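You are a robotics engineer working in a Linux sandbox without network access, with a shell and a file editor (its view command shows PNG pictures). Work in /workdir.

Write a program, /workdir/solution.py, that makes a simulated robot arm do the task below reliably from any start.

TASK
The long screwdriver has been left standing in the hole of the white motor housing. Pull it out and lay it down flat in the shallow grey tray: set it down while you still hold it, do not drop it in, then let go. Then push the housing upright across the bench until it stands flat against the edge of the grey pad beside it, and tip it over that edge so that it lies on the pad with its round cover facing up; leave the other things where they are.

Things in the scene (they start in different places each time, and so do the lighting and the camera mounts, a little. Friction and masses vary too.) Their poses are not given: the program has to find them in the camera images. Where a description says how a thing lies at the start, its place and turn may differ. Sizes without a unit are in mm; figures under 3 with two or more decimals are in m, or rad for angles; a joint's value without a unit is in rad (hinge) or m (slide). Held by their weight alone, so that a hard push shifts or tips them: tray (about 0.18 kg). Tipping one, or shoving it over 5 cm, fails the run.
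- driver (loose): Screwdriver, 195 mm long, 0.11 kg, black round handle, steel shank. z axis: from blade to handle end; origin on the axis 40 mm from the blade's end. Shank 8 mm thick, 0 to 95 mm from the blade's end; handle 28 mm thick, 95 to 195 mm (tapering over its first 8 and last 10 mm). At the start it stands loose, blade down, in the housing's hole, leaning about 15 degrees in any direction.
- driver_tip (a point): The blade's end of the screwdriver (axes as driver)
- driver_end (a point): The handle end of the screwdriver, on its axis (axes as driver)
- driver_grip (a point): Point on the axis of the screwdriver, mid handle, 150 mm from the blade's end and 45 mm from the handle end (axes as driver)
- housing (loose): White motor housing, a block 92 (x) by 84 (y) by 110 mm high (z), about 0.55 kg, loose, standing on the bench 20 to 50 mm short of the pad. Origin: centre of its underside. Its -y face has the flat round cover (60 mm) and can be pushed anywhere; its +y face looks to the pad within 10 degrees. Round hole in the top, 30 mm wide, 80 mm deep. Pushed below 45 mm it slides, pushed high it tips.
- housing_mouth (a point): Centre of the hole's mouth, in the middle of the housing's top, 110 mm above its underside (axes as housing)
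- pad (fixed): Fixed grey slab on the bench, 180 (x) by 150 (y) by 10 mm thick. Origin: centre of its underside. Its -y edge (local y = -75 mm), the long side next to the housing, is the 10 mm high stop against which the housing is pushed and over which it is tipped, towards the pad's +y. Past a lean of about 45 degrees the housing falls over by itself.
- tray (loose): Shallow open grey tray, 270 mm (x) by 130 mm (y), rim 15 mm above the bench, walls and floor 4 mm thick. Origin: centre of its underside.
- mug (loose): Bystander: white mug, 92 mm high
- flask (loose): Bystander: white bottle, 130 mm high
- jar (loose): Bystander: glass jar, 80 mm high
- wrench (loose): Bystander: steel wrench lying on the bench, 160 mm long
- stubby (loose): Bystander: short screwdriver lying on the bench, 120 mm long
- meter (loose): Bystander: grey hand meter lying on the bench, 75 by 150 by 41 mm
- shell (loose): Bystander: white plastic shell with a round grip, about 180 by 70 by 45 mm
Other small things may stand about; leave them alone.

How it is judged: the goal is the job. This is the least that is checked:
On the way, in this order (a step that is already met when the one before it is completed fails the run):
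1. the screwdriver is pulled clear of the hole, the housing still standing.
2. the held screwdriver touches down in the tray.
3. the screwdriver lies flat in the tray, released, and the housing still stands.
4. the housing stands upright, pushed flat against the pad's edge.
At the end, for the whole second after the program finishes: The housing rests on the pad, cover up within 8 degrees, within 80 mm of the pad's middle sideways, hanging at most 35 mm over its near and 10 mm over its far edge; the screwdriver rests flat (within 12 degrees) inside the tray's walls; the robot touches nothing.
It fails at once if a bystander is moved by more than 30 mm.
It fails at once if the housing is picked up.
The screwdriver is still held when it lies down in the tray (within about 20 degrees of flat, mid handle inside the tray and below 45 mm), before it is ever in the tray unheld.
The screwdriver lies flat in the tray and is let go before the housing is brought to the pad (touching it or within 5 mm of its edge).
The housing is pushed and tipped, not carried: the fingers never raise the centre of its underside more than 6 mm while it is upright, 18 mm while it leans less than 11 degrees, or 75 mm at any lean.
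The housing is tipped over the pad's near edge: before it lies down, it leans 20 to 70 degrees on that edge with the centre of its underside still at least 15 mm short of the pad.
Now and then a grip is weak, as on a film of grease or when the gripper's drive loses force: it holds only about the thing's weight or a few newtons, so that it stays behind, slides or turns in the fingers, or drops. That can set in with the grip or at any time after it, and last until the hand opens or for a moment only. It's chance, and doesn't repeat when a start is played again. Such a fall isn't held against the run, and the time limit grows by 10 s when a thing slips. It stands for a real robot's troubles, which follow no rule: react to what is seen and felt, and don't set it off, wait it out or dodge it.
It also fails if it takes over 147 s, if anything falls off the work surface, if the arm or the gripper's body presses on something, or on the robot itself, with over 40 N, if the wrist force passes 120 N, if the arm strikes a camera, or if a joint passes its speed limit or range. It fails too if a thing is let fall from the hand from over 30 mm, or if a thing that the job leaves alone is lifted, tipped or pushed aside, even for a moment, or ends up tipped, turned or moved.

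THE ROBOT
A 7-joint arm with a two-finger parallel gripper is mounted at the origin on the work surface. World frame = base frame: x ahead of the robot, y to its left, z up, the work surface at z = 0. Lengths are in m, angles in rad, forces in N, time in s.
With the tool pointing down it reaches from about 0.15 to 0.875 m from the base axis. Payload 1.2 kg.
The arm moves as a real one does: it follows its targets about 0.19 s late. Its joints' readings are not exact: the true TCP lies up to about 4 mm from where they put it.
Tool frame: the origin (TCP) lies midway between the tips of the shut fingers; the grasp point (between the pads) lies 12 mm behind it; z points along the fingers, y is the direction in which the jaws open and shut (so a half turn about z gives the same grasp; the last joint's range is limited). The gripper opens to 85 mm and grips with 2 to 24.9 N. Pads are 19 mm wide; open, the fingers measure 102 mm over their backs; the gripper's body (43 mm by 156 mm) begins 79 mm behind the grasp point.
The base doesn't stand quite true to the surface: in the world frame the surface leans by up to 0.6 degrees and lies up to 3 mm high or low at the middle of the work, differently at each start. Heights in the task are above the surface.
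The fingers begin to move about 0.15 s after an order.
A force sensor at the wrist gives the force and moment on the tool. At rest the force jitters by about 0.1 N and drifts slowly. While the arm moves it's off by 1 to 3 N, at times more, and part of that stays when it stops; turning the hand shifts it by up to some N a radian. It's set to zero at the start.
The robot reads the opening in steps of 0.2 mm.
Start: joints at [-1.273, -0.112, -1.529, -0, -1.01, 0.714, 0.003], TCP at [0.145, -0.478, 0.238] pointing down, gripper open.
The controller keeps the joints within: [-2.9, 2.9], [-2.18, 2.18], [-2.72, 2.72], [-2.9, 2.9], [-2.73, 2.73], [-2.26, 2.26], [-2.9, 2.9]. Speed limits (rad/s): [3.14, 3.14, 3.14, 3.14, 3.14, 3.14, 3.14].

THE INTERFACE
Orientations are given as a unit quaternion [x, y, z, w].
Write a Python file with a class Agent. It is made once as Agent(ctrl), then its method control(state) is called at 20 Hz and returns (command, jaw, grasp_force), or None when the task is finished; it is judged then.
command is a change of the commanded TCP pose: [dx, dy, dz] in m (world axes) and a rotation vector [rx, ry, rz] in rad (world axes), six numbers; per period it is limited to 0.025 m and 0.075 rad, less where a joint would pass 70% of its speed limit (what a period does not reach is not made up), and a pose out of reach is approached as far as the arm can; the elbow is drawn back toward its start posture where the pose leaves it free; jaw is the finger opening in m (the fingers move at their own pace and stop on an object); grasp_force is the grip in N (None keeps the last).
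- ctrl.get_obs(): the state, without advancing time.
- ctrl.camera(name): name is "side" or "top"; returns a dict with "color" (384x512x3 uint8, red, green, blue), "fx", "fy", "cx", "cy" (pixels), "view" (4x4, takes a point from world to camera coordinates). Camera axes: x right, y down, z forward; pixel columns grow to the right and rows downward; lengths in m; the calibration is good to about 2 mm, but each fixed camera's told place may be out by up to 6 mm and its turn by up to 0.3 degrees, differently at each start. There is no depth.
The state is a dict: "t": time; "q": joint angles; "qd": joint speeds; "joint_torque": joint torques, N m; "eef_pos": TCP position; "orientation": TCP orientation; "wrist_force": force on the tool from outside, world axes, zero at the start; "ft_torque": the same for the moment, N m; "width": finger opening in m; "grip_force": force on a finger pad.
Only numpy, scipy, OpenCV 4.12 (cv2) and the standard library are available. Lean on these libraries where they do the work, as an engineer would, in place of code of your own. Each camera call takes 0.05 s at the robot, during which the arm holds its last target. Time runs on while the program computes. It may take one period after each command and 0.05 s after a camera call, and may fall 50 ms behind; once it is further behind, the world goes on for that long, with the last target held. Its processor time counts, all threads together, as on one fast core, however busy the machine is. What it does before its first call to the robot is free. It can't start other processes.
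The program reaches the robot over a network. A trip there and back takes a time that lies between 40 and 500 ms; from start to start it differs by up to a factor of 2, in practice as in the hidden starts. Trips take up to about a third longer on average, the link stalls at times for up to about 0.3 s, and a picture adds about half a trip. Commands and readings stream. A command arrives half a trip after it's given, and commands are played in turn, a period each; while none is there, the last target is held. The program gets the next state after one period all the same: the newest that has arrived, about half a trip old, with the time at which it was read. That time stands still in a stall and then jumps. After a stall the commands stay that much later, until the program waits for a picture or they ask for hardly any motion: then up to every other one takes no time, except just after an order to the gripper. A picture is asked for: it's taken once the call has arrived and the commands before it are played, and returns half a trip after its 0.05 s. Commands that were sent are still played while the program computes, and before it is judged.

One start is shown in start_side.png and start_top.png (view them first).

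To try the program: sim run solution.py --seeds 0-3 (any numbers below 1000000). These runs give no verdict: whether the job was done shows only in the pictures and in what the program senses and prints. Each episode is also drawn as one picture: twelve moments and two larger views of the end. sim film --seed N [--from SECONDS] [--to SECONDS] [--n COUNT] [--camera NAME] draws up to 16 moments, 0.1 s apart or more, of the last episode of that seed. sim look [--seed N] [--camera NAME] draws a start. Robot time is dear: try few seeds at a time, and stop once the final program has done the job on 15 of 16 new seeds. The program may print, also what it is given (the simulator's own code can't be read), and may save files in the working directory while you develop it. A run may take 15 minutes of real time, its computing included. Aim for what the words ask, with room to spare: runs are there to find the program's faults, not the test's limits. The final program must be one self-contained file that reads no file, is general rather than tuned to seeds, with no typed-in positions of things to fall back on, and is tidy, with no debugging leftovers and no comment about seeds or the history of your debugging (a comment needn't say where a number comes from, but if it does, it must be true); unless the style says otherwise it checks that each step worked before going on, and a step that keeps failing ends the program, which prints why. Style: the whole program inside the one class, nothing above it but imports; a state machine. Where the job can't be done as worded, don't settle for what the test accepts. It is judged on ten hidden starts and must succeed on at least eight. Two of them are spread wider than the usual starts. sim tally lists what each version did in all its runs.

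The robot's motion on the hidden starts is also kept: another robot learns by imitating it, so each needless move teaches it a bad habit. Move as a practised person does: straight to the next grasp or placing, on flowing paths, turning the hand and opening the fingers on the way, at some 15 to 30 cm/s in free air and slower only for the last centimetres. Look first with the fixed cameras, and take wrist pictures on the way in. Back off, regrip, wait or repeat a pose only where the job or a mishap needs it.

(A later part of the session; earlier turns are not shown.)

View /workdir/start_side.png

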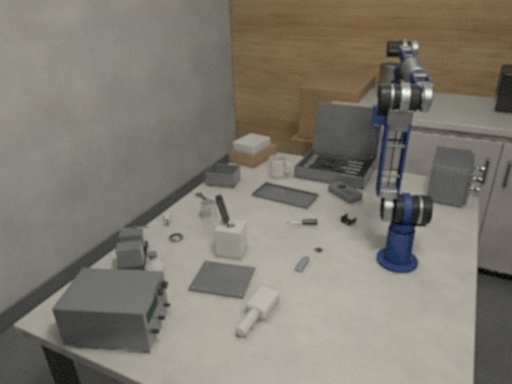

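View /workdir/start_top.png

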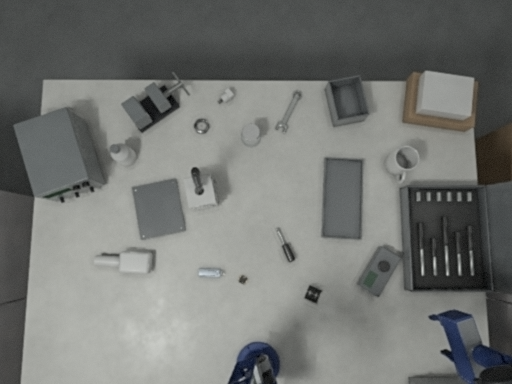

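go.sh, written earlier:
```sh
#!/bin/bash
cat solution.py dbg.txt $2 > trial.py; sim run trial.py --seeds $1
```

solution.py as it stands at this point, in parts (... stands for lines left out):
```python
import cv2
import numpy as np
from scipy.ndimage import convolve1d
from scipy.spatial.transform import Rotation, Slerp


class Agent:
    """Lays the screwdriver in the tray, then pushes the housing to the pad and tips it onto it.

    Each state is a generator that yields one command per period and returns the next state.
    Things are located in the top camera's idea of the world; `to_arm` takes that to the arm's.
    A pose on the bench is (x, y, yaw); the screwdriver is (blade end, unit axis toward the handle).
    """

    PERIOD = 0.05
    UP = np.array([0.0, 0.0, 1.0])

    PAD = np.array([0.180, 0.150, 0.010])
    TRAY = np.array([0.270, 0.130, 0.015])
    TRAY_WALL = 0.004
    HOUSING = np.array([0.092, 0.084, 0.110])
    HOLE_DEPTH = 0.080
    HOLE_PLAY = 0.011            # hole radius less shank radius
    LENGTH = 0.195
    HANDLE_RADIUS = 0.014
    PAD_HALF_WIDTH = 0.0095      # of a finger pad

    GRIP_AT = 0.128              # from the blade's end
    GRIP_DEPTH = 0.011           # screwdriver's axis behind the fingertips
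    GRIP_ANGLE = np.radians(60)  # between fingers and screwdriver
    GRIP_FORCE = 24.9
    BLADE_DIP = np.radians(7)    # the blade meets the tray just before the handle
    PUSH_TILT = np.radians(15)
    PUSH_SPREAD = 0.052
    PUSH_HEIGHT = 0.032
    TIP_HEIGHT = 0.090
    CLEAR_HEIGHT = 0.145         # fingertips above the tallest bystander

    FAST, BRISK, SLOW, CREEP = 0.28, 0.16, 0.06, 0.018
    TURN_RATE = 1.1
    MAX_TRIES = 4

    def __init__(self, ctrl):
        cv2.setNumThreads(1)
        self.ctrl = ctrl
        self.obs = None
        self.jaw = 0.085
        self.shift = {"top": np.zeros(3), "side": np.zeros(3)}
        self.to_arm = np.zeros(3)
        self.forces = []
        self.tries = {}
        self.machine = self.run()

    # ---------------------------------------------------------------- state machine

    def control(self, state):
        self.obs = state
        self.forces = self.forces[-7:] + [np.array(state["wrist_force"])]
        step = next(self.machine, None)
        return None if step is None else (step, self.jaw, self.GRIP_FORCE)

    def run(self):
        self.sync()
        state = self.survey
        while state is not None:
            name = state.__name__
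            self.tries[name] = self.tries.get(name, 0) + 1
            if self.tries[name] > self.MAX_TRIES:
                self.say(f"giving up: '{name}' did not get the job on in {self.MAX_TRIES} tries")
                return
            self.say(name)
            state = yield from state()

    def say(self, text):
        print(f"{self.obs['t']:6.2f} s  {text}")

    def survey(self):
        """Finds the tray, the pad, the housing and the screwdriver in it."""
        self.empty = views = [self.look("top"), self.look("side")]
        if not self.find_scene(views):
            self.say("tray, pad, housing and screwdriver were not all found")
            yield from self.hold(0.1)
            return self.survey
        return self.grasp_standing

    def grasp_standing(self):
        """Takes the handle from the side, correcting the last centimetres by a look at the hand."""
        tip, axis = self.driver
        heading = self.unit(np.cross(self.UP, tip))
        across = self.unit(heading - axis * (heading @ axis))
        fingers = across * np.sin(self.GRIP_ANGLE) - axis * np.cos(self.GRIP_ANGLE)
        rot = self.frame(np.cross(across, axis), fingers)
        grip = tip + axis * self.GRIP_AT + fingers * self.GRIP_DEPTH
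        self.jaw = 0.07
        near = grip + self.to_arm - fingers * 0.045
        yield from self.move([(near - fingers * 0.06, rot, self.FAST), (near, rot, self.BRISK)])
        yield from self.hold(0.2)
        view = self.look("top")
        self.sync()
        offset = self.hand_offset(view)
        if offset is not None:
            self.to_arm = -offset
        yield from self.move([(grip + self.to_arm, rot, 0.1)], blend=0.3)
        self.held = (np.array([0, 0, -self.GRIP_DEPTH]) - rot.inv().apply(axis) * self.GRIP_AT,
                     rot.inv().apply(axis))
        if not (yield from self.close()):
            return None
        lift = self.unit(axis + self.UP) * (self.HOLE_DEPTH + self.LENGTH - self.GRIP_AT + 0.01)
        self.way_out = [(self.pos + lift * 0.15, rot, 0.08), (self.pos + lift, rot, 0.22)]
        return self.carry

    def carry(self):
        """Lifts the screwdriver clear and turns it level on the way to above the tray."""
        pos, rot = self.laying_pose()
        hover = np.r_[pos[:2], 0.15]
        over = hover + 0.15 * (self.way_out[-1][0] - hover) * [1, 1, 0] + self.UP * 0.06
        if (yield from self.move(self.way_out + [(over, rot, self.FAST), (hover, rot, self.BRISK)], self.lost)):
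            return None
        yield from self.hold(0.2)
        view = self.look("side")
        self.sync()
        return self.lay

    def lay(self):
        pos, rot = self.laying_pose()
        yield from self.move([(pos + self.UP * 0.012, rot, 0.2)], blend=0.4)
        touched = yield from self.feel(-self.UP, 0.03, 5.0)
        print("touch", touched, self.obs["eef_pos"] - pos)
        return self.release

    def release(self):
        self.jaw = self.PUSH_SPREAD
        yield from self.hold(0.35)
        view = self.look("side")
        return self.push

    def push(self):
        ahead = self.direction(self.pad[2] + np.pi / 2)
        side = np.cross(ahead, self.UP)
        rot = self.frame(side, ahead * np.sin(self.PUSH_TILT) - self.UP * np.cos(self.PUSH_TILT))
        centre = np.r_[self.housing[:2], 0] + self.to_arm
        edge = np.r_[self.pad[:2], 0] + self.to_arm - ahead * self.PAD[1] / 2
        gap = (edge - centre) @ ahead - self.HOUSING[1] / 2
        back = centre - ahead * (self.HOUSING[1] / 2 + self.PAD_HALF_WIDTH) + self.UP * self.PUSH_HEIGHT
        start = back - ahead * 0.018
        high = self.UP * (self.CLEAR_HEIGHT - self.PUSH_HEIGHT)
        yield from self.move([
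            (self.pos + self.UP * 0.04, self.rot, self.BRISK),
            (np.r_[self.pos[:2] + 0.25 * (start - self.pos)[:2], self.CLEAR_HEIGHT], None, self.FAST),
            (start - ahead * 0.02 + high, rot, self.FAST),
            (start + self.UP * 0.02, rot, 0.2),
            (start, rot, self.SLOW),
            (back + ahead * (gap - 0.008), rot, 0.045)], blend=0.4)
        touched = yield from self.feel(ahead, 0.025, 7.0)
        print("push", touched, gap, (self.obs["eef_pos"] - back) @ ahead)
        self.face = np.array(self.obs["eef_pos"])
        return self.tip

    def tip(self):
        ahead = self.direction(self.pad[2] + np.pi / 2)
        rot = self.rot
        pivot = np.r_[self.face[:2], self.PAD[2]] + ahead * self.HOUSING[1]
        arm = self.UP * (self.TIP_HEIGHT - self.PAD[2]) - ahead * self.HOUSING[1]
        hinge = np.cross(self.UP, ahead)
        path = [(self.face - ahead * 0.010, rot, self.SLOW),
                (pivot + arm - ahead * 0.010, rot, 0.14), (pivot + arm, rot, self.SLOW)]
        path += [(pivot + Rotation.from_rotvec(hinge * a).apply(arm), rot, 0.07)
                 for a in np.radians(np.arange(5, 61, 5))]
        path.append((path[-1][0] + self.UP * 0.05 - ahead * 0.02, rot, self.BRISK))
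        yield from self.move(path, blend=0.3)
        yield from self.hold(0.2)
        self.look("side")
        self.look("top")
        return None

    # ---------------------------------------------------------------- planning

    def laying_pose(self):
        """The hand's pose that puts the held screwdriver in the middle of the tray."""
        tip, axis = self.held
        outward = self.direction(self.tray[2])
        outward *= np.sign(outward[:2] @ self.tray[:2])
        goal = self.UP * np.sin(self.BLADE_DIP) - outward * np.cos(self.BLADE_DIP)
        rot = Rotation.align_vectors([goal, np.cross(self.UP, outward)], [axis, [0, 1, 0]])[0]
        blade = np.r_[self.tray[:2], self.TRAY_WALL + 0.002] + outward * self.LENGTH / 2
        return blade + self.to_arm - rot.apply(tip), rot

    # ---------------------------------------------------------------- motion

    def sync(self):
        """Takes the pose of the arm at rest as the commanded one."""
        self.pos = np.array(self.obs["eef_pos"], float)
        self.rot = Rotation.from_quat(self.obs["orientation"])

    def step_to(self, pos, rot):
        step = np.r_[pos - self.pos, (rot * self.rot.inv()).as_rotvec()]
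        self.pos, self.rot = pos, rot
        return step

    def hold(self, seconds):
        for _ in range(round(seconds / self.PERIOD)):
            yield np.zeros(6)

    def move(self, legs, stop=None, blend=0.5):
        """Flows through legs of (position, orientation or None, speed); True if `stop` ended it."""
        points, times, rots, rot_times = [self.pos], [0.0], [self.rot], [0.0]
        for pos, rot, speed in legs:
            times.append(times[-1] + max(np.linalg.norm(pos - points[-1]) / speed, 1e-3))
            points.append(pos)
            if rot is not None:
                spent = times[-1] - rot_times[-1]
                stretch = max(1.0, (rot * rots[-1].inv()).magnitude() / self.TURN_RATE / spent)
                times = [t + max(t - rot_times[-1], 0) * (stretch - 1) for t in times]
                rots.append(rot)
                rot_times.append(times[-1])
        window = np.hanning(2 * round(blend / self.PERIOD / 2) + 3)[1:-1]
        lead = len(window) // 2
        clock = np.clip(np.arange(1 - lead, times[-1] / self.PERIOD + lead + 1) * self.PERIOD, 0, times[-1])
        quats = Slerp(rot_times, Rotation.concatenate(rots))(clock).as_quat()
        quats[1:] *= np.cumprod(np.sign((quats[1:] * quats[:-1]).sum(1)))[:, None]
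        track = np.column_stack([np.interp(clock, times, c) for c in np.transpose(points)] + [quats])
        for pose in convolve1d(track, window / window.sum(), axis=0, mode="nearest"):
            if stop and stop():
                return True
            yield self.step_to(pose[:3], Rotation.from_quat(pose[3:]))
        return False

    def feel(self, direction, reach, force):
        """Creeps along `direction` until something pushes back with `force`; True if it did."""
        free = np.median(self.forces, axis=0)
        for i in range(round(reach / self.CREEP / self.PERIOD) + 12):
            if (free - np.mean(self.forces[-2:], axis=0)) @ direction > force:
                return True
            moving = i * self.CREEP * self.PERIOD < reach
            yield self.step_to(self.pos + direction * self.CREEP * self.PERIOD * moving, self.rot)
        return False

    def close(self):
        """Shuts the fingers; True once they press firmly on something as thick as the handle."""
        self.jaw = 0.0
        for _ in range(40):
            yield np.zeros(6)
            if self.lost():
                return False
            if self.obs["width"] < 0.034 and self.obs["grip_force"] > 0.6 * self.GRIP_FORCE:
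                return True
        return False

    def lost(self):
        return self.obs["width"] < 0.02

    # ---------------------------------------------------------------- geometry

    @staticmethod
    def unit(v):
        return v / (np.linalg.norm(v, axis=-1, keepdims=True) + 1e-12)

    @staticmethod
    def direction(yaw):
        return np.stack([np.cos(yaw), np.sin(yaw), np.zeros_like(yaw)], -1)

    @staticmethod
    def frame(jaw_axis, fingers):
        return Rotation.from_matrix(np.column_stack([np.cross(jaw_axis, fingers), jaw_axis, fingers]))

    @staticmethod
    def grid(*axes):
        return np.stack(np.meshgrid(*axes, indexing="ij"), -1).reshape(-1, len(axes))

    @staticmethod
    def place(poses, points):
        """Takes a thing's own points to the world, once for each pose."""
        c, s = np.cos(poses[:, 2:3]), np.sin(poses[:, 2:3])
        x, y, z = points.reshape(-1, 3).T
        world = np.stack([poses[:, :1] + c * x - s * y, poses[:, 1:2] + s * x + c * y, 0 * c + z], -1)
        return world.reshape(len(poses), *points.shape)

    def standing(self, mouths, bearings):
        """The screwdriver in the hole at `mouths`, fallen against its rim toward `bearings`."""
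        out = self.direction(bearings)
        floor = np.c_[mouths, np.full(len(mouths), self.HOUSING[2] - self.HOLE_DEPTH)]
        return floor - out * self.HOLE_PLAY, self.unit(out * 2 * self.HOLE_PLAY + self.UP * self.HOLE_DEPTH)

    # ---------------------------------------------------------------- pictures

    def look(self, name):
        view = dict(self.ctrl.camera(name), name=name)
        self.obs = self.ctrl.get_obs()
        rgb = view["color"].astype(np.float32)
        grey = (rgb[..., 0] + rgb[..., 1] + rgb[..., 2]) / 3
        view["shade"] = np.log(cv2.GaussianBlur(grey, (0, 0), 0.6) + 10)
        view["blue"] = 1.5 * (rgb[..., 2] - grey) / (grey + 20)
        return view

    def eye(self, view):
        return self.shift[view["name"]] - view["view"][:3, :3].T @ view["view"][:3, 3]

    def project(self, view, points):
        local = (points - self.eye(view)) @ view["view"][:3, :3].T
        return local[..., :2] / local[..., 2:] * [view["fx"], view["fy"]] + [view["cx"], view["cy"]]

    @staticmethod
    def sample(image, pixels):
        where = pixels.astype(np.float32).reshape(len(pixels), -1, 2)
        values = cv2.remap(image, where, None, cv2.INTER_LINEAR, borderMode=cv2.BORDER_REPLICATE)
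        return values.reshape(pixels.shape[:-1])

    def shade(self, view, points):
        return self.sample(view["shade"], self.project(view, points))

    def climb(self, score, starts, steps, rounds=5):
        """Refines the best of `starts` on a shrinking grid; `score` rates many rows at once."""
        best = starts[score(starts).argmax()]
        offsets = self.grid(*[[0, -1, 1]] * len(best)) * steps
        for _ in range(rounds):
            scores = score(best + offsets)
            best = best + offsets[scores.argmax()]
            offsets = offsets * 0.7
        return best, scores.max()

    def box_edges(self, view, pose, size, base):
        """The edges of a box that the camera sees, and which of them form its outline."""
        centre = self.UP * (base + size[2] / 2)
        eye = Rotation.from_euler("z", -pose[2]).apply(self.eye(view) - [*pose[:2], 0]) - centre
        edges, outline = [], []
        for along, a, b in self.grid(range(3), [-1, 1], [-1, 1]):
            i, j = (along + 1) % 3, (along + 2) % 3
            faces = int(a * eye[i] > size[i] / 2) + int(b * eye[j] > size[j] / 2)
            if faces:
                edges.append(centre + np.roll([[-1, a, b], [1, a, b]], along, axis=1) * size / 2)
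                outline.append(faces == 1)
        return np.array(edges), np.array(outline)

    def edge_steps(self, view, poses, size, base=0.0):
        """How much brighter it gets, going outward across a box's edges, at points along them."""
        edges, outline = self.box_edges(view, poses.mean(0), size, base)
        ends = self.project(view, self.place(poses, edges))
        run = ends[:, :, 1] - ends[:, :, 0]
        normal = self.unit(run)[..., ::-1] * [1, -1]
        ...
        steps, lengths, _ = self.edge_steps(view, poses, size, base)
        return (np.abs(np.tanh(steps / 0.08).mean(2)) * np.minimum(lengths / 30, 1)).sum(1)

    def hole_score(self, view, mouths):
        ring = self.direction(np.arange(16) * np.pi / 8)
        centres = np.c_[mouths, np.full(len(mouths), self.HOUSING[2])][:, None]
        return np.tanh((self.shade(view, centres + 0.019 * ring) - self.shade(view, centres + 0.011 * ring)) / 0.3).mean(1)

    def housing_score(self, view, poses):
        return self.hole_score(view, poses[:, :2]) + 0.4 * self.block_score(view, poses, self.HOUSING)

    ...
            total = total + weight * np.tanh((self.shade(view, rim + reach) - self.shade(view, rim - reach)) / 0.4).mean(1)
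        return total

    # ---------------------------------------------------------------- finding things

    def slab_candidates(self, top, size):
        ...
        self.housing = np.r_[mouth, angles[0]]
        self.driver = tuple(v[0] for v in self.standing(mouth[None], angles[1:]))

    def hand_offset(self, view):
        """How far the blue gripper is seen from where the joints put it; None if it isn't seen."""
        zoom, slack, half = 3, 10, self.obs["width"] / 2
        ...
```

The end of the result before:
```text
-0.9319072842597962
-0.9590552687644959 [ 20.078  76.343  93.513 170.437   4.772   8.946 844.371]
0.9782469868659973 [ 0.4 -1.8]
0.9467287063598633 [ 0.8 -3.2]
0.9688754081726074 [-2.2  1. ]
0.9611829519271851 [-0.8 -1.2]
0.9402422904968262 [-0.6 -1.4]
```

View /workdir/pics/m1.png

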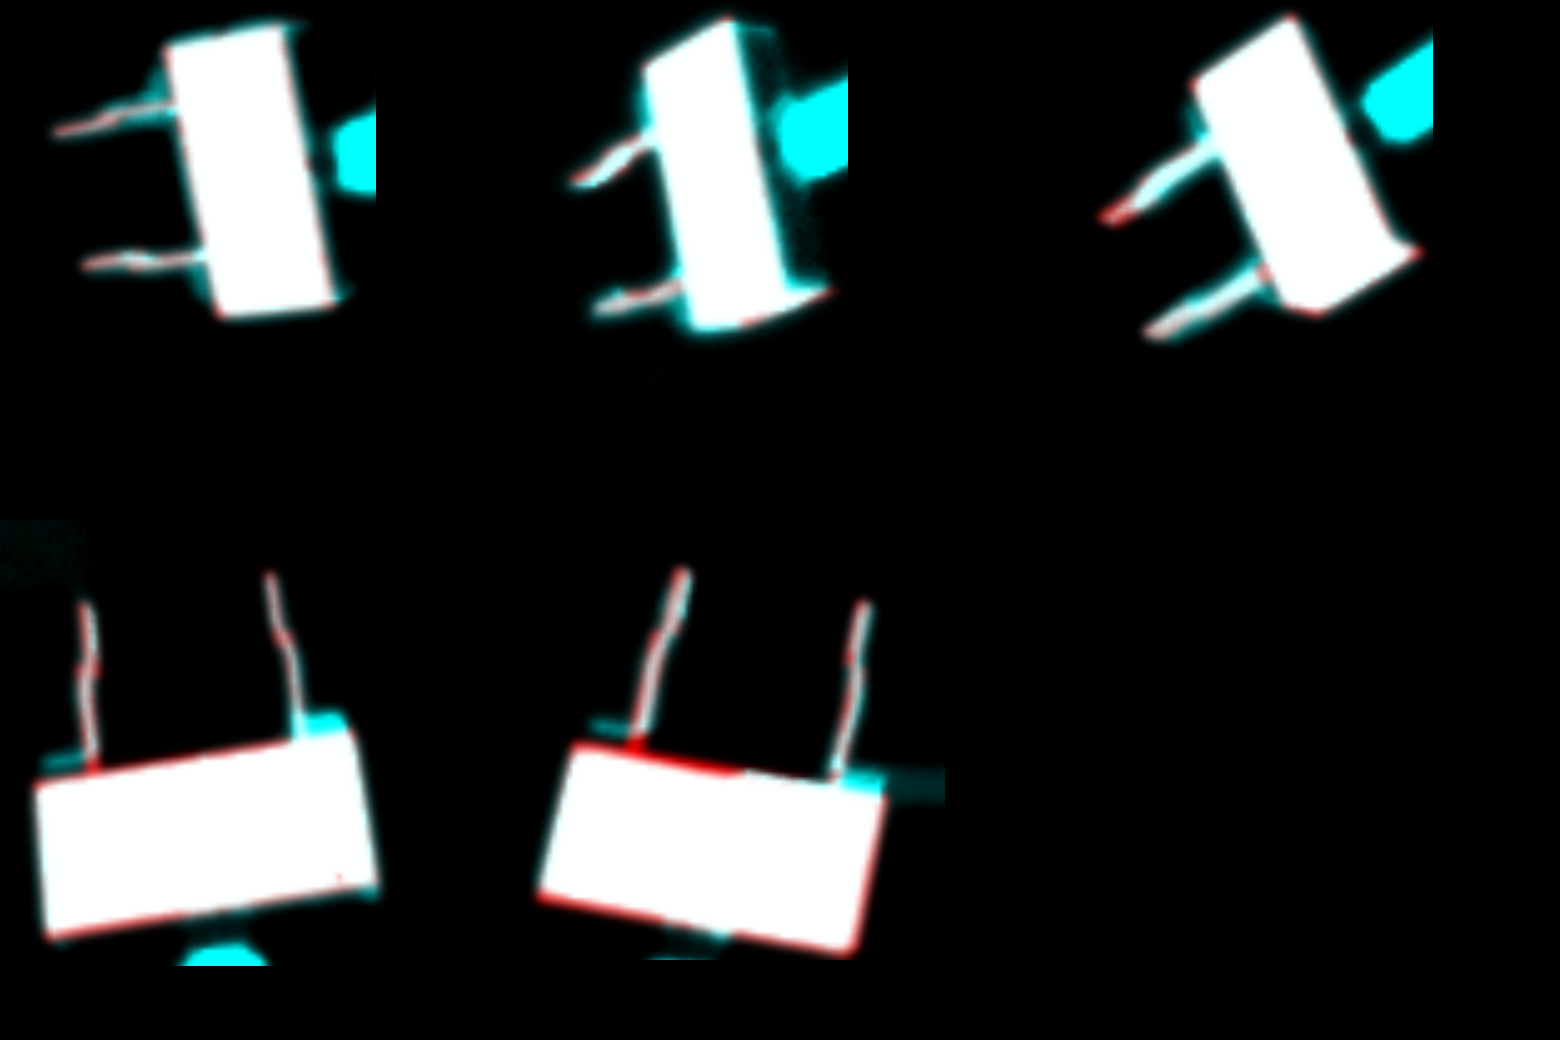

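```bash
cd /workdir; python3 - <<'E'
s=open('solution.py').read()
geo=s[s.index("    # ---------------------------------------------------------------- geometry"):s.index("    def hand_offset")]
head='''import cv2
import numpy as np
from scipy.ndimage import convolve1d
from scipy.spatial.transform import Rotation, Slerp


class Agent:
    """Lays the screwdriver in the tray, then pushes the housing to the pad and tips it onto it.

    Each state is a generator that yields one command per period and returns the next state:
        survey -> grasp_standing -> carry -> lay -> release -> push -> tip
    A step that fails its check leads to `reassess`, which picks the next state from what it sees.

    Things are located as the top camera sees them; adding `to_arm` gives the arm's coordinates.
    A pose on the bench is (x, y, yaw). The screwdriver is (blade's end, axis toward the handle);
    in the hand it is (distance from blade's end to pads, angle to the fingers, sideways offset).
    """

    PERIOD = 0.05
    UP = np.array([0.0, 0.0, 1.0])

    PAD = np.array([0.180, 0.150, 0.010])
    TRAY = np.array([0.270, 0.130, 0.015])
    TRAY_WALL = 0.004
    HOUSING = np.array([0.092, 0.084, 0.110])
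    HOLE_DEPTH = 0.080
    HOLE_PLAY = 0.011            # hole radius less shank radius
    LENGTH = 0.195
    HANDLE_MIDDLE = 0.145        # from the blade's end
    HANDLE_RADIUS = 0.014
    FINGER_HALF_WIDTH = 0.0095

    GRIP_AT = 0.128              # from the blade's end
    GRIP_DEPTH = 0.010           # screwdriver's axis behind the fingertips
    GRIP_ANGLE = np.radians(60)  # between fingers and screwdriver
    GRIP_FORCE = 24.9
    BLADE_DIP = np.radians(8)    # the blade meets the tray just before the handle
    PUSH_TILT = np.radians(15)
    PUSH_SPREAD = 0.052          # two fingers apart keep the housing square
    PUSH_HEIGHT = 0.035
    TIP_HEIGHT = 0.090
    CLEAR_HEIGHT = 0.150         # fingertips above the tallest bystander

    FAST, BRISK, SLOW, CREEP = 0.28, 0.16, 0.06, 0.016
    TURN_RATE = 1.1
    MAX_TRIES = 5

    def __init__(self, ctrl):
        cv2.setNumThreads(1)
        self.ctrl = ctrl
        self.obs = None
        self.recent = []
        self.jaw = 0.085
        self.shift = {"top": np.zeros(3), "side": np.zeros(3)}
        self.to_arm = np.zeros(3)
        self.first_views = {}
        self.laid = False
        self.machine = self.run()

    def control(self, state):
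        self.obs = state
        self.recent = self.recent[-7:] + [state]
        step = next(self.machine, None)
        return None if step is None else (step, self.jaw, self.GRIP_FORCE)

    def run(self):
        self.sync()
        state, tries = self.survey, {}
        while state is not None:
            name = state.__name__
            tries[name] = tries.get(name, 0) + 1
            if tries[name] > self.MAX_TRIES:
                self.say(f"giving up: '{name}' was needed more than {self.MAX_TRIES} times")
                return
            self.say(name)
            state = yield from state()

    def say(self, text):
        print(f"{self.obs['t']:6.2f} s  {text}")

    def mishap(self, text):
        self.say(text)
        return self.reassess

    # ---------------------------------------------------------------- states

    def survey(self):
        """Finds the tray, the pad, the housing and the screwdriver in it."""
        views = [self.look("top"), self.look("side")]
        self.first_views = {view["name"]: view for view in views}
        if self.find_scene(views):
            return self.grasp_standing
        self.say("tray, pad, housing and screwdriver were not all found")
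        yield from self.hold(0.1)
        return self.survey

    def grasp_standing(self):
        """Takes the handle from the side, correcting the last centimetres by a look at the hand."""
        tip, axis = self.driver
        heading = np.cross(self.UP, tip)
        across = self.unit(heading - axis * (heading @ axis))
        fingers = across * np.sin(self.GRIP_ANGLE) - axis * np.cos(self.GRIP_ANGLE)
        rot = self.frame(np.cross(across, axis), fingers)
        grip = tip + axis * self.GRIP_AT + fingers * self.GRIP_DEPTH
        near = grip + self.to_arm - fingers * 0.045
        self.jaw = 0.07
        yield from self.move([(near - fingers * 0.06, rot, self.FAST), (near, rot, self.BRISK)])
        yield from self.hold(0.25)
        view = self.look("top")
        self.sync()
        offset = self.hand_offset(view)
        if offset is not None:
            self.to_arm[:2] = -offset[:2]
        yield from self.move([(grip + self.to_arm, rot, 0.1)], blend=0.3)
        if not (yield from self.close()):
            yield from self.move([(near, rot, self.BRISK)])
            return self.mishap("no firm grip on the handle")
        self.held = np.array([self.GRIP_AT, self.GRIP_ANGLE, 0.0])
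        # At half the lean, blade and shank both move away from the hole's wall. The lift is long
        # enough to free the blade even if the handle slides to its very end.
        lift = self.unit(axis + self.UP) * (self.HOLE_DEPTH + self.LENGTH - self.GRIP_AT + 0.01)
        self.way_out = [(self.pos + lift * 0.15, rot, 0.08), (self.pos + lift, rot, 0.22)]
        return self.carry

    def grasp_fallen(self):
        """Takes a screwdriver that has dropped, from above."""
        grip, rot, self.held, self.jaw = self.plan_pickup()
        fingers = rot.apply([0, 0, 1])
        grip = grip + self.to_arm
        above = grip - fingers * 0.07
        above[2] = max(above[2], self.CLEAR_HEIGHT)
        yield from self.move([(above + self.UP * 0.03, rot, self.FAST), (grip - fingers * 0.06, rot, self.BRISK),
                              (grip - fingers * 0.010, rot, 0.1)])
        if (yield from self.feel(fingers, 0.014, 3.0)):
            yield from self.move([(self.obs["eef_pos"] - fingers * 0.002, rot, self.SLOW)], blend=0.2)
        if not (yield from self.close()):
            yield from self.move([(above, rot, self.BRISK)])
            return self.mishap("no firm grip on the handle")
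        self.way_out = [(self.pos + self.UP * 0.02, rot, 0.08), (above + self.UP * 0.05, rot, 0.22)]
        return self.carry

    def carry(self):
        """Lifts the screwdriver clear, turns it level on the way to the tray and checks how it sits."""
        pos, rot = self.laying_pose()
        hover = np.r_[pos[:2], self.CLEAR_HEIGHT]
        over = hover + 0.15 * (self.way_out[-1][0] - hover) * [1, 1, 0] + self.UP * 0.06
        yield from self.move(self.way_out + [(over, rot, self.FAST), (hover, rot, self.BRISK)], self.lost)
        yield from self.hold(0.25)
        if not self.lost():
            view = self.look("side")
        if self.lost():
            return self.mishap("the screwdriver slipped out of the fingers")
        self.sync()
        seen = self.find_in_hand(view)
        self.swing = 0.0
        if seen is not None:
            turn = (self.held[1] - seen[1]) * np.sign(self.held[1])
            self.say(f"it slid {1000 * (seen[0] - self.held[0]):.0f} mm and turned {np.degrees(turn):.0f} degrees in the fingers")
            if abs(turn) > np.radians(18):
                self.swing, seen[1] = turn, self.held[1]
            self.held = seen
        return self.lay

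    def lay(self):
        """Lowers the screwdriver until the tray bears it."""
        pos, rot = self.laying_pose()
        free = self.mean_force()
        path = self.swing_path(pos, rot) if self.swing else []
        yield from self.move(path + [(pos + self.UP * 0.009, rot, self.SLOW if path else 0.2)], self.lost, blend=0.4)
        touched = yield from self.feel(-self.UP, 0.034, 3.5, free)
        if self.lost():
            return self.mishap("the screwdriver slipped out of the fingers")
        if not touched:
            self.say("the tray's floor was not felt")
            self.way_out = [(self.pos + self.UP * 0.08, rot, self.BRISK)]
            return self.carry
        rest = self.obs["eef_pos"][2]
        if abs(rest - pos[2]) < 0.010:
            self.to_arm[2] += 0.7 * (rest - pos[2] + 0.002)
        yield from self.move([(np.r_[self.pos[:2], rest - 0.001], rot, self.BRISK)], blend=0.1)
        self.laid = not self.lost()
        return self.release

    def release(self):
        """Lets go, and checks that the screwdriver lies in the tray and the housing where it was."""
        self.jaw = self.PUSH_SPREAD
        yield from self.hold(0.3)
        view = self.look("side")
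        if self.laid and self.lies_under_hand(view) and self.housing_unmoved(view):
            return self.push
        yield from self.move([(self.pos + self.UP * 0.06, self.rot, self.BRISK)])
        yield from self.withdraw()
        return self.mishap("screwdriver or housing is not seen where it should be")

    def push(self):
        """Slides the housing with two fingertips, low down, until the pad's edge stops it."""
        ahead = self.direction(self.pad[2] + np.pi / 2)
        rot = self.frame(np.cross(ahead, self.UP), ahead * np.sin(self.PUSH_TILT) - self.UP * np.cos(self.PUSH_TILT))
        gap = (self.pad - self.housing)[:2] @ ahead[:2] - (self.PAD[1] + self.HOUSING[1]) / 2
        back = np.r_[self.housing[:2], self.PUSH_HEIGHT] + self.to_arm - ahead * (self.HOUSING[1] / 2 + self.FINGER_HALF_WIDTH)
        start = back - ahead * 0.018
        height = max(self.CLEAR_HEIGHT, self.pos[2])
        self.jaw = self.PUSH_SPREAD
        yield from self.move([
            (np.r_[self.pos[:2], max(self.pos[2], 0.055)], self.rot, self.BRISK),
            (np.r_[(0.75 * self.pos + 0.25 * start)[:2], height], None, self.FAST),
            (np.r_[(start - ahead * 0.02)[:2], self.CLEAR_HEIGHT], rot, self.FAST),
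            (start + self.UP * 0.02, rot, 0.2),
            (start, rot, self.SLOW),
            (back + ahead * (gap - 0.006), rot, 0.05)], blend=0.4)
        touched = yield from self.feel(ahead, 0.026, 5.0)
        self.face = np.array(self.obs["eef_pos"])
        miss = (self.face - back) @ ahead - gap
        if touched and abs(miss) < 0.011:
            return self.tip
        clear = self.face - ahead * 0.02
        yield from self.move([(clear, rot, self.SLOW), (np.r_[clear[:2], self.CLEAR_HEIGHT], rot, self.BRISK)])
        yield from self.withdraw()
        return self.mishap(f"the pad's edge was not felt where expected ({1000 * miss:.0f} mm off)")

    def tip(self):
        """Pushes high up, on an arc about the pad's edge, until the housing falls over."""
        ahead, rot = self.direction(self.pad[2] + np.pi / 2), self.rot
        pivot = np.r_[self.face[:2], self.PAD[2] + self.to_arm[2]] + ahead * self.HOUSING[1]
        lever = self.UP * (self.TIP_HEIGHT - self.PAD[2]) - ahead * self.HOUSING[1]
        leans = Rotation.from_rotvec(np.radians(np.arange(0, 66, 5))[:, None] * np.cross(self.UP, ahead))
        arc = pivot + leans.apply(lever)
        yield from self.move([(self.face - ahead * 0.002, rot, self.BRISK), (self.face - ahead * 0.010, rot, self.SLOW),
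                              (arc[0] - ahead * 0.010, rot, 0.14)]
                             + [(point, rot, 0.08) for point in arc]
                             + [(arc[-1] + self.UP * 0.04, rot, self.BRISK)], blend=0.3)
        yield from self.hold(0.2)
        if self.lies_on_pad([self.look("side")]):
            return None
        yield from self.withdraw()
        return self.mishap("the housing is not seen lying on the pad")

    def reassess(self):
        """Looks at how things stand, first from where the arm is, then with it out of the way."""
        for attempt in range(2):
            if attempt:
                yield from self.withdraw()
            yield from self.hold(0.4)
            views = [self.look("top"), self.look("side")]
            self.sync()
            if not self.find_housing(views):
                if self.laid and self.lies_on_pad(views):
                    return None
                trouble = "the housing neither stands nor lies as it should"
                continue
            mouth, bearing, score = self.find_standing(views, self.housing[None, :2])
            if score > 2.3:
                self.laid = False
                self.fit_housing(views, mouth, bearing)
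                return self.grasp_standing
            self.tray, _ = self.climb(lambda p: self.slab_score(views[0], p, self.TRAY), self.tray[None], [0.004, 0.004, 0.02])
            if self.find_fallen(views) > (1.8 if attempt else 2.8):
                self.laid = self.laid and self.in_tray(*self.driver)
                return self.push if self.laid else self.grasp_fallen
            trouble = "the screwdriver is nowhere to be seen"
        self.say(f"giving up: {trouble}")
        return None

    # ---------------------------------------------------------------- planning

    def in_hand(self, rows):
        """Blade's end and axis in the tool frame, for rows of (reach, angle, offset)."""
        reach, angle, offset = rows.T[..., None]
        axes = np.sin(angle) * [1, 0, 0] - np.cos(angle) * [0, 0, 1]
        return [0, 0, -self.GRIP_DEPTH] + offset * np.cross(axes, [0, 1, 0]) - reach * axes, axes

    def tray_outward(self):
        along = self.direction(self.tray[2])
        return along * np.sign(along[:2] @ self.tray[:2])

    def laying_pose(self):
        """The hand's pose that puts the held screwdriver in the middle of the tray."""
        tip, axis = self.in_hand(self.held)
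        outward = self.tray_outward()
        pointing = outward * np.sign(self.held[1])
        goal = self.UP * np.sin(self.BLADE_DIP) - pointing * np.cos(self.BLADE_DIP)
        rot = Rotation.align_vectors([goal, np.cross(self.UP, outward)], [axis, [0, 1, 0]])[0]
        blade = np.r_[self.tray[:2], self.TRAY_WALL + 0.002] + pointing * self.LENGTH / 2
        return blade + self.to_arm - rot.apply(tip), rot

    def swing_path(self, pos, rot):
        """For a screwdriver that hangs in the fingers: stand its low end in the tray and draw it flat."""
        pointing = self.tray_outward() * np.sign(self.held[1])
        if self.swing > 0:
            radius, back, flat = self.held[0], -pointing, self.BLADE_DIP
        else:
            radius, back, flat = self.LENGTH - self.held[0], pointing, 0.0
        slopes = np.linspace(abs(self.swing + self.BLADE_DIP), flat + 0.15, 10)
        drag = np.linspace(0.02, 0.0, 10)
        points = [pos + back * (radius * (np.cos(s) - np.cos(flat)) - d) + self.UP * (radius * (np.sin(s) - np.sin(flat)) - 0.15 * d)
                  for s, d in zip(slopes, drag)]
        return [(points[0] + self.UP * 0.015, rot, self.BRISK)] + [(point, rot, self.SLOW) for point in points]

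    def plan_pickup(self):
        """The grasp on a fallen screwdriver that keeps the hand clearest of housing, tray and pad."""
        tip, axis = self.driver
        angle = np.clip(np.arccos(axis[2]), np.radians(70), np.pi / 2)
        down = self.unit(axis * axis[2] - self.UP)
        options = []
        for roll, reach, opening, depth in self.grid(np.radians([0, -12, 12, -24, 24, -36, 36]), [self.GRIP_AT, 0.115, 0.165],
                                                     [0.056, 0.042], [self.GRIP_DEPTH, 0.005]):
            across = Rotation.from_rotvec(axis * roll).apply(down)
            fingers = across * np.sin(angle) - axis * np.cos(angle)
            jaw_axis = np.cross(across, axis)
            flip = 1 if jaw_axis @ np.cross(self.UP, tip) >= 0 else -1
            rot = self.frame(jaw_axis * flip, fingers)
            grip = tip + axis * reach + fingers * depth
            spread = np.linspace(self.HANDLE_RADIUS, opening / 2 + 0.006, 6)
            hand = np.vstack([self.grid([-0.0095, 0.0095], np.r_[spread, -spread], [0, -0.04]),
                              self.grid([-0.022, 0.022], np.linspace(-0.078, 0.078, 9), [-0.088])])
            points = grip + rot.apply(hand)
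            overlap = max((self.ground_height(points) - points[:, 2]).max(), 0)
            cost = overlap + 0.004 * abs(roll) + 0.04 * abs(reach - self.GRIP_AT) - 0.1 * opening - 0.4 * depth
            options.append((cost, grip, rot, np.array([reach, angle * flip, 0.0]), opening))
        return min(options, key=lambda option: option[0])[1:]

    def ground_height(self, points):
        """The height of whatever known thing is under each point, with a margin around it."""
        def within(pose, size, margin):
            return (np.abs(self.local(pose, points)[:, :2]) < size[:2] / 2 + margin).all(1)

        return np.select([within(self.housing, self.HOUSING, 0.006), within(self.pad, self.PAD, 0.003),
                          within(self.tray, self.TRAY, -self.TRAY_WALL - 0.003), within(self.tray, self.TRAY, 0.003)],
                         [self.HOUSING[2], self.PAD[2], self.TRAY_WALL, self.TRAY[2]])

    def in_tray(self, tip, axis):
        ends = self.local(self.tray, np.array([tip, tip + axis * self.LENGTH]))
        return bool((np.abs(ends[:, :2]) < self.TRAY[:2] / 2).all() and abs(axis[2]) < 0.2 and ends[1, 2] < 0.035)

    # ---------------------------------------------------------------- motion

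'''
motion=s[s.index("    def sync"):s.index("    def feel")]
motion=motion.replace('''; True if `stop` ended it."""''',''', unless `stop` says to."""').replace("x","x''' if False else ''', unless `stop` says to."""''').replace("                return True\n","                return\n").replace("        return False\n","")
motion+='''    def withdraw(self):
        """Draws the hand up and back toward the base, out of the cameras' way."""
        aside = self.unit(np.r_[self.tray[:2], 0]) * 0.34 + self.UP * 0.28
        yield from self.move([(np.r_[self.pos[:2], max(self.pos[2], 0.2)], self.rot, self.FAST), (aside, self.rot, self.FAST)])

    def mean_force(self, samples=8):
        return np.mean([state["wrist_force"] for state in self.recent[-samples:]], axis=0)

    def feel(self, direction, reach, force, free=None):
        """Creeps along `direction`; True once something pushes back and holds the hand up."""
        free = self.mean_force() if free is None else free
        stride = self.CREEP * self.PERIOD
        for i in range(round(reach / stride) + 16):
            then, now = self.recent[-3], self.recent[-1]
            stalled = (now["eef_pos"] - then["eef_pos"]) @ direction < 0.4 * self.CREEP * (now["t"] - then["t"])
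            if (free - self.mean_force(2)) @ direction > (force if stalled else force + 10):
                return True
            if self.lost():
                break
            yield self.step_to(self.pos + direction * stride * (i * stride < reach), self.rot)
        return False

    def close(self):
        """Shuts the fingers; True once they press firmly on the handle, else they are opened again."""
        opening = self.jaw
        for _ in range(2):
            self.jaw = 0.0
            for _ in range(40):
                yield np.zeros(6)
                if self.lost() or self.obs["grip_force"] > 0.7 * self.GRIP_FORCE:
                    break
            on_handle = abs(self.obs["width"] - 2 * self.HANDLE_RADIUS) < 0.006
            if on_handle and self.obs["grip_force"] > 0.7 * self.GRIP_FORCE:
                return True
            self.jaw = opening
            yield from self.hold(1.0)
            if not on_handle:
                break
        return False

    def lost(self):
        return self.jaw == 0 and self.obs["width"] < 0.005

'''
geo=geo.replace('''    def standing(self, mouths''','''    @staticmethod
    def local(pose, points):
        return Rotation.from_euler("z", -pose[2]).apply(points - np.r_[pose[:2], 0])

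    def standing(self, mouths''')
geo=geo.replace('''Rotation.from_euler("z", -pose[2]).apply(self.eye(view) - [*pose[:2], 0]) - centre''','''self.local(pose, self.eye(view)) - centre''')
a=geo.index("    def hole_score"); b=geo.index("    def housing_score")
geo=geo[:a]+'''    def disc_score(self, view, places, height, radius):
        """Rates a dark, level disc on a light face."""
        ring = self.direction(np.arange(16) * np.pi / 8)
        centres = np.c_[places, np.full(len(places), height)][:, None]
        outer, inner = (self.shade(view, centres + (radius + d) * ring) for d in (0.004, -0.004))
        return np.tanh((outer - inner) / 0.3).mean(1)

    def hole_score(self, view, mouths):
        return self.disc_score(view, mouths, self.HOUSING[2], 0.015)

'''+geo[b:]
geo=geo.replace('''    def eye(self''','''    def changes(self, view):
        """The view with what the first picture showed, and the blue arm, taken out of it."""
        change = view["shade"] - self.first_views[view["name"]]["shade"]
        return dict(view, shade=change * np.clip((0.25 - view["blue"]) / 0.12, 0, 1))

    def eye(self''')
geo=geo.replace('''    # ---------------------------------------------------------------- finding things''','''    def shank_score(self, view, tips, axes):
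        """Rates a thin line, light or dark, where the shank would be."""
        line = tips[:, None] + axes[:, None] * np.linspace(0.01, 0.085, 10)[:, None]
        side = self.unit(np.cross(axes, tips - self.eye(view)))[:, None] * 0.009
        left, middle, right = (self.shade(view, line + k * side) for k in (-1, 0, 1))
        return np.abs(np.tanh((middle - (left + right) / 2) / 0.15).mean(1))

    def driver_score(self, changes, tips, axes):
        return self.handle_score(changes, tips, axes) + 0.5 * self.shank_score(changes, tips, axes)

    # ---------------------------------------------------------------- finding things''')
tail='''    def find_housing(self, views):
        """Finds the standing housing again, near where it was."""
        def score(poses):
            return sum(self.housing_score(v, poses) for v in views)

        ticks = np.arange(-0.06, 0.061, 0.004)
        mouths = self.housing[:2] + self.grid(ticks, ticks)
        mouths = mouths[np.argsort(-sum(self.hole_score(v, mouths) for v in views))[:25]]
        yaws = self.housing[2] + np.arange(-0.35, 0.36, 0.07)
        pose, value = self.climb(score, np.c_[np.repeat(mouths, len(yaws), 0), np.tile(yaws, len(mouths))], [0.002, 0.002, 0.03])
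        if value < 2.5:
            return False
        self.housing = pose
        return True

    def housing_unmoved(self, side):
        nudges = self.grid(*[np.arange(-0.02, 0.021, 0.004)] * 2, [-0.1, 0, 0.1])
        pose, value = self.climb(lambda p: self.housing_score(side, p), self.housing + nudges, [0.002, 0.002, 0.03], 4)
        return value > 1.0 and np.hypot(*(pose - self.housing)[:2]) < 0.008

    def lies_on_pad(self, views):
        """Whether the housing lies on the pad with its cover up, well within the pad's edges."""
        size = self.HOUSING[[0, 2, 1]]

        def cover(poses):
            return np.mean([self.disc_score(v, poses[:, :2], self.PAD[2] + size[2], 0.030) for v in views], axis=0)

        def score(poses):
            return cover(poses) + 0.2 * np.mean([self.block_score(v, poses, size, self.PAD[2]) for v in views], axis=0)

        places = self.place(self.pad[None], self.grid(np.arange(-0.09, 0.091, 0.006), np.arange(-0.07, 0.04, 0.006), [0]))[0]
        pose, _ = self.climb(score, places + [0, 0, self.pad[2]], [0.003, 0.003, 0.04])
        aside, along, _ = self.local(self.pad, np.r_[pose[:2], 0])
        overhang = (size[1] - self.PAD[1]) / 2 - along
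        if cover(pose[None])[0] < 0.3 or abs(aside) > 0.08 or not -0.05 < overhang < 0.035:
            return False
        self.say(f"done: the housing lies cover up, {1000 * aside:.0f} mm aside, {1000 * overhang:.0f} mm over the near edge")
        return True

    def find_in_hand(self, side):
        """How the screwdriver sits in the fingers, if it is clearly not as it was gripped; else None."""
        offset = self.hand_offset(side)
        pos = self.pos + (-self.to_arm if offset is None else offset)
        changes = self.changes(side)

        def score(rows):
            tips, axes = self.in_hand(rows)
            return self.driver_score(changes, pos + self.rot.apply(tips), self.rot.apply(axes))

        rows = self.grid(np.arange(0.10, 0.191, 0.01), self.held[1] + np.radians(np.arange(-100, 101, 5)), np.arange(-0.012, 0.013, 0.004))
        seen, value = self.climb(score, rows, [0.004, 0.04, 0.002])
        as_gripped = score(self.held + self.grid([-0.007, 0, 0.007], np.arange(-0.08, 0.081, 0.02), np.arange(-0.008, 0.009, 0.002))).max()
        return seen if value > max(as_gripped + 0.15, 0.8) else None

    def lies_under_hand(self, side):
        """Whether the screwdriver is seen flat in the tray, about where it was set down."""
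        pointing = self.tray_outward() * np.sign(self.held[1])
        changes, across = self.changes(side), np.cross(self.UP, pointing)

        def drivers(rows):
            along, aside, yaw, slope = rows.T[..., None]
            axes = self.unit(self.UP * slope + across * yaw - pointing)
            middles = np.r_[self.tray[:2], self.TRAY_WALL + self.HANDLE_RADIUS] + pointing * along + across * aside
            return middles - axes * self.HANDLE_MIDDLE, axes

        rows = self.grid(np.arange(-0.11, 0.011, 0.01), np.arange(-0.032, 0.033, 0.008), [0], [0, 0.1])
        best, value = self.climb(lambda r: self.driver_score(changes, *drivers(r)), rows, [0.004, 0.004, 0.04, 0.03], 4)
        return value > 0.7 and self.in_tray(*(v[0] for v in drivers(best[None])))

    def find_fallen(self, views):
        """Finds the screwdriver among what has turned dark since the start; returns its score."""
        changes = [self.changes(v) for v in views]

        def drivers(rows):
            axes = self.direction(rows[:, 3]) * np.cos(rows[:, 4:]) + self.UP * np.sin(rows[:, 4:])
            return rows[:, :3] - axes * self.HANDLE_MIDDLE, axes

        def score(rows):
            tips, axes = drivers(rows)
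            lowest = np.minimum(tips[:, 2], rows[:, 2] - self.HANDLE_RADIUS)
            return sum(self.driver_score(c, tips, axes) for c in changes) + 50 * np.minimum(lowest + 0.003, 0)

        places = self.grid(np.arange(0.2, 0.9, 0.004), np.arange(-0.6, 0.6, 0.004), [self.HANDLE_RADIUS]).reshape(-1, 300, 3)
        image = self.shade(changes[0], places)
        dark = cv2.GaussianBlur(image, (0, 0), 8) - cv2.GaussianBlur(image, (0, 0), 2)
        dark[np.hypot(places[..., 0], places[..., 1]) > 0.86] = 0
        eye, fits = self.eye(views[0]), []
        slide, height, yaw, slope = self.grid([-0.025, 0, 0.025], [0.015, 0.028, 0.05, 0.085, 0.124],
                                              np.arange(24) * np.pi / 12, [-0.3, 0.05, 0.4, 0.8]).T
        for _ in range(8):
            at = cv2.minMaxLoc(dark)[3]
            cv2.circle(dark, at, 9, 0, -1)
            ray = places[at[1], at[0]] - eye
            middles = eye + ray * ((height - eye[2]) / ray[2])[:, None] + self.direction(yaw) * slide[:, None]
            best, _ = self.climb(score, np.c_[middles, yaw, slope], [0.005, 0.005, 0.005, 0.08, 0.1], 3)
            for start in (best, np.r_[best[:3], best[3] + np.pi, -best[4]]):
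                fits.append(self.climb(score, start[None], [0.002, 0.002, 0.002, 0.04, 0.06]))
        best, value = max(fits, key=lambda fit: fit[1])
        self.driver = tuple(v[0] for v in drivers(best[None]))
        return value

    def hand_offset(self, view):
        """How far the blue gripper is seen from where the joints put it; None if it isn't seen."""
        zoom, slack, half = 3, 8, self.obs["width"] / 2
        body = self.grid([-0.020, 0.020], [-0.076, 0.076], [-0.171, -0.095])
        parts = [(self.grid([-0.0095, 0.0095], s * (half + out + np.array([-0.002, 0.002])), span), 0.85)
                 for s in (-1, 1) for out, span in ((0.005, [-0.033, 0]), (0.009, [-0.095, -0.033]))] + [(body, 1.0)]
        if self.rot.inv().apply(self.eye(view) - self.pos)[2] < body[0, 2]:
            parts.append((body[::2], 0.0))  # the body's back is grey
        pixels = [self.project(view, self.pos + self.rot.apply(corners)) for corners, _ in parts]
        low = np.vstack(pixels).min(0) - 3
        size = ((np.vstack(pixels).max(0) + 3 - low) * zoom).astype(int)
        model = np.zeros(size[::-1], np.float32)
        for corners, (_, value) in zip(pixels, parts):
            cv2.fillConvexPoly(model, cv2.convexHull(np.int32((corners - low) * zoom * 16)), value, shift=4)
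        model = cv2.GaussianBlur(model, (0, 0), 0.9 * zoom)
        mask = cv2.dilate(np.float32(model > 0.3), np.ones((6 * zoom, 6 * zoom), np.uint8))
        cols, rows = (np.arange(n + 2 * slack * zoom) / zoom - slack + first for n, first in zip(size, low))
        seen = self.sample(np.clip(view["blue"], 0, 0.3), np.stack(np.meshgrid(cols, rows), -1))
        match = np.nan_to_num(cv2.matchTemplate(seen, model, cv2.TM_CCOEFF_NORMED, mask=mask), posinf=0)
        _, value, _, at = cv2.minMaxLoc(match)
        if value < 0.7:
            return None
        ray = self.pos + self.rot.apply(body.mean(0)) - self.eye(view)
        axes = view["view"][:3, :3]
        offset = (np.array(at) / zoom - slack) / [view["fx"], view["fy"]] * (ray @ axes[2]) @ axes[:2]
        return offset - ray * offset[2] / ray[2] if view["name"] == "top" else offset
'''
open('solution.py','w').write(head+motion+geo+tail)
E
cat > dbg.txt <<'E'


_Base = Agent
class Agent(_Base):
    def __init__(s, c):
        super().__init__(c); s._log=[]; s._pics=[]; s._ev=[]
    def look(s, name):
        import copy
        v=super().look(name)
        s._pics.append((len(s._log),name,{k:v[k] for k in ('color','fx','fy','cx','cy','view')},s.obs,copy.deepcopy({k:getattr(s,k,None) for k in ('held','shift','to_arm','housing','pad','tray','pos')})))
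        return v
    def say(s,t):
        s._ev.append((len(s._log),t))
        if ' ' in t: super().say(t)
    def _spy(s,fn,names,*a):
        import sys
        def tr(fr,ev,arg):
            if ev=='return' and fr.f_code is fn.__code__:
                print('   ',fn.__name__,{k:np.round(fr.f_locals[k],3).tolist() for k in names if fr.f_locals.get(k) is not None})
        sys.setprofile(tr)
        try: return fn(s,*a)
        finally: sys.setprofile(None)
    def hand_offset(s,*a): return s._spy(_Base.hand_offset,['value','offset'],*a)
    def find_in_hand(s,*a):
        s.hand_offset=lambda v:_Base.hand_offset(s,v)
        r=s._spy(_Base.find_in_hand,['value','as_gripped','seen','offset'],*a); del s.hand_offset; return r
    def lies_under_hand(s,*a): return s._spy(_Base.lies_under_hand,['value','best'],*a)
    def housing_unmoved(s,*a): return s._spy(_Base.housing_unmoved,['value'],*a)
    def find_housing(s,*a): return s._spy(_Base.find_housing,['value','pose'],*a)
    def find_fallen(s,*a): return s._spy(_Base.find_fallen,['value','best'],*a)
    def find_standing(s,*a): return s._spy(_Base.find_standing,['value'],*a)
    def tip(s):
        ah=s.direction(s.pad[2]+np.pi/2); print('    push miss %.1f'%(1e3*((s.face-s.to_arm-np.r_[s.pad[:2],0])@ah+.075+.084+.0095)))
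        return (yield from super().tip())
    def control(s, st):
        import pickle,os,time,traceback
        try: o=super().control(st)
        except Exception: print(traceback.format_exc()); o=None
        s._log.append((st,s.pos.copy(),s.rot.as_quat(),s.jaw))
        if o is None:
            n='logs/r%d_%d.pkl'%(time.time()%100000,os.getpid())
            pickle.dump(dict(log=s._log,pics=s._pics,ev=s._ev,**{k:getattr(s,k,None) for k in('pad','tray','housing','driver','to_arm','held')}),open(n,'wb'))
            q=np.abs([l[0]['q'] for l in s._log]).max(0)
            print(n,'to_arm',np.round(s.to_arm*1e3,1),'qmax',q.round(1))
        return o
E
mkdir -p logs/old; mv logs/r*.pkl logs/old; ./go.sh 2-5
```

```text
seed 2: ran (68.38 s, 2.79 s of it while the program computed)
  peaks (forces smoothed over 0.04 s; joint_speed as a share of its limit): {'wrist_N': 15.17, 'joint_speed': 0.44}
  printed:
        find_standing {'value': 3.421}
        hand_offset {'value': 0.935, 'offset': [0.008, -0.002, 0.001]}
        find_in_hand {'value': 1.724, 'as_gripped': 1.671, 'seen': [0.126, 1.071, -0.004], 'offset': [0.006, 0.003, 0.0]}
        lies_under_hand {'value': 1.224, 'best': [-0.086, -0.001, -0.101, 0.105]}
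     18.68 s  screwdriver or housing is not seen where it should be
        find_housing {'value': 4.759, 'pose': [0.622, 0.148, 0.066]}
        find_standing {'value': 1.541}
        find_fallen {'value': 3.413, 'best': [0.485, -0.23, 0.055, 3.139, 0.029]}
     27.99 s  no firm grip on the handle
        find_housing {'value': 4.703, 'pose': [0.621, 0.148, 0.058]}
        find_standing {'value': 1.537}
        find_fallen {'value': 3.199, 'best': [0.476, -0.231, 0.055, 3.18, 0.007]}
     36.62 s  no firm grip on the handle
        find_housing {'value': 4.728, 'pose': [0.621, 0.148, 0.058]}
        find_standing {'value': 1.539}
        find_fallen {'value': 2.996, 'best': [0.455, -0.234, 0.054, 3.22, -0.004]}
     45.27 s  no firm grip on the handle
        find_housing {'value': 4.689, 'pose': [0.621, 0.148, 0.058]}
        find_standing {'value': 1.535}
        find_fallen {'value': 2.703, 'best': [0.404, -0.353, 0.135, 5.69, -0.125]}
        find_housing {'value': 4.776, 'pose': [0.622, 0.148, 0.065]}
        find_standing {'value': 1.542}
        find_fallen {'value': 3.412, 'best': [0.482, -0.232, 0.054, 3.192, 0.001]}
     57.99 s  no firm grip on the handle
        find_housing {'value': 4.75, 'pose': [0.621, 0.148, 0.054]}
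        find_standing {'value': 1.543}
        find_fallen {'value': 3.06, 'best': [0.468, -0.231, 0.056, 3.196, -0.0]}
     66.69 s  no firm grip on the handle
     66.69 s  giving up: 'reassess' was needed more than 5 times
    logs/r17809_8132.pkl to_arm [-8.5  1.7 -3.8] qmax [1.3 0.8 1.9 0.7 1.2 0.9 1.3]
seed 3: ran (26.18 s, 0.17 s of it while the program computed)
  peaks (forces smoothed over 0.04 s; joint_speed as a share of its limit): {'wrist_N': 16.56, 'joint_speed': 0.49}
  printed:
        find_standing {'value': 4.381}
        hand_offset {'value': 0.967, 'offset': [0.003, -0.005, 0.0]}
        find_in_hand {'value': 1.788, 'as_gripped': 1.771, 'seen': [0.13, 0.987, 0.004], 'offset': [0.0, -0.004, 0.008]}
        lies_under_hand {'value': 1.509, 'best': [-0.079, 0.0, -0.054, 0.039]}
        housing_unmoved {'value': 2.215}
        push miss 1.8
     24.72 s  done: the housing lies cover up, -14 mm aside, 31 mm over the near edge
    logs/r17744_8133.pkl to_arm [-3.   4.7 -4.1] qmax [1.3 0.4 2.  0.9 1.2 1.1 1.8]
seed 4: ran (26.79 s, 0.17 s of it while the program computed)
  peaks (forces smoothed over 0.04 s; joint_speed as a share of its limit): {'wrist_N': 15.17, 'joint_speed': 0.44}
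  printed:
        find_standing {'value': 4.264}
        hand_offset {'value': 0.98, 'offset': [-0.004, -0.003, -0.0]}
        find_in_hand {'value': 2.19, 'as_gripped': 2.117, 'seen': [0.132, 1.051, 0.006], 'offset': [-0.009, -0.003, -0.001]}
        lies_under_hand {'value': 1.196, 'best': [-0.046, 0.011, -0.101, -0.036]}
        housing_unmoved {'value': 2.608}
        push miss -1.2
     25.25 s  done: the housing lies cover up, -1 mm aside, 34 mm over the near edge
    logs/r17745_8137.pkl to_arm [3.9 3.  1. ] qmax [1.3 0.6 1.9 1.  1.1 1.  1.7]
seed 5: ran (27.25 s, 0.18 s of it while the program computed)
  peaks (forces smoothed over 0.04 s; joint_speed as a share of its limit): {'wrist_N': 20.64, 'joint_speed': 0.46}
  printed:
        find_standing {'value': 4.123}
        hand_offset {'value': 0.966, 'offset': [-0.001, -0.001, -0.0]}
        find_in_hand {'value': 1.181, 'as_gripped': 1.175, 'seen': [0.129, 1.067, -0.001], 'offset': [-0.005, -0.002, -0.001]}
        lies_under_hand {'value': 1.147, 'best': [-0.052, 0.002, -0.061, 0.045]}
        housing_unmoved {'value': 1.295}
        push miss -0.0
     25.70 s  done: the housing lies cover up, -15 mm aside, 30 mm over the near edge
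    logs/r17746_8136.pkl to_arm [ 1.   0.9 -4.1] qmax [1.3 0.5 2.2 1.  1.1 1.1 1.7]
seed 2 drawn, picture: /workdir/pics/film_32_2.png
seed 3 drawn, picture: /workdir/pics/film_32_3.png
seed 4 drawn, picture: /workdir/pics/film_32_4.png
seed 5 drawn, picture: /workdir/pics/film_32_5.png
4 run
```

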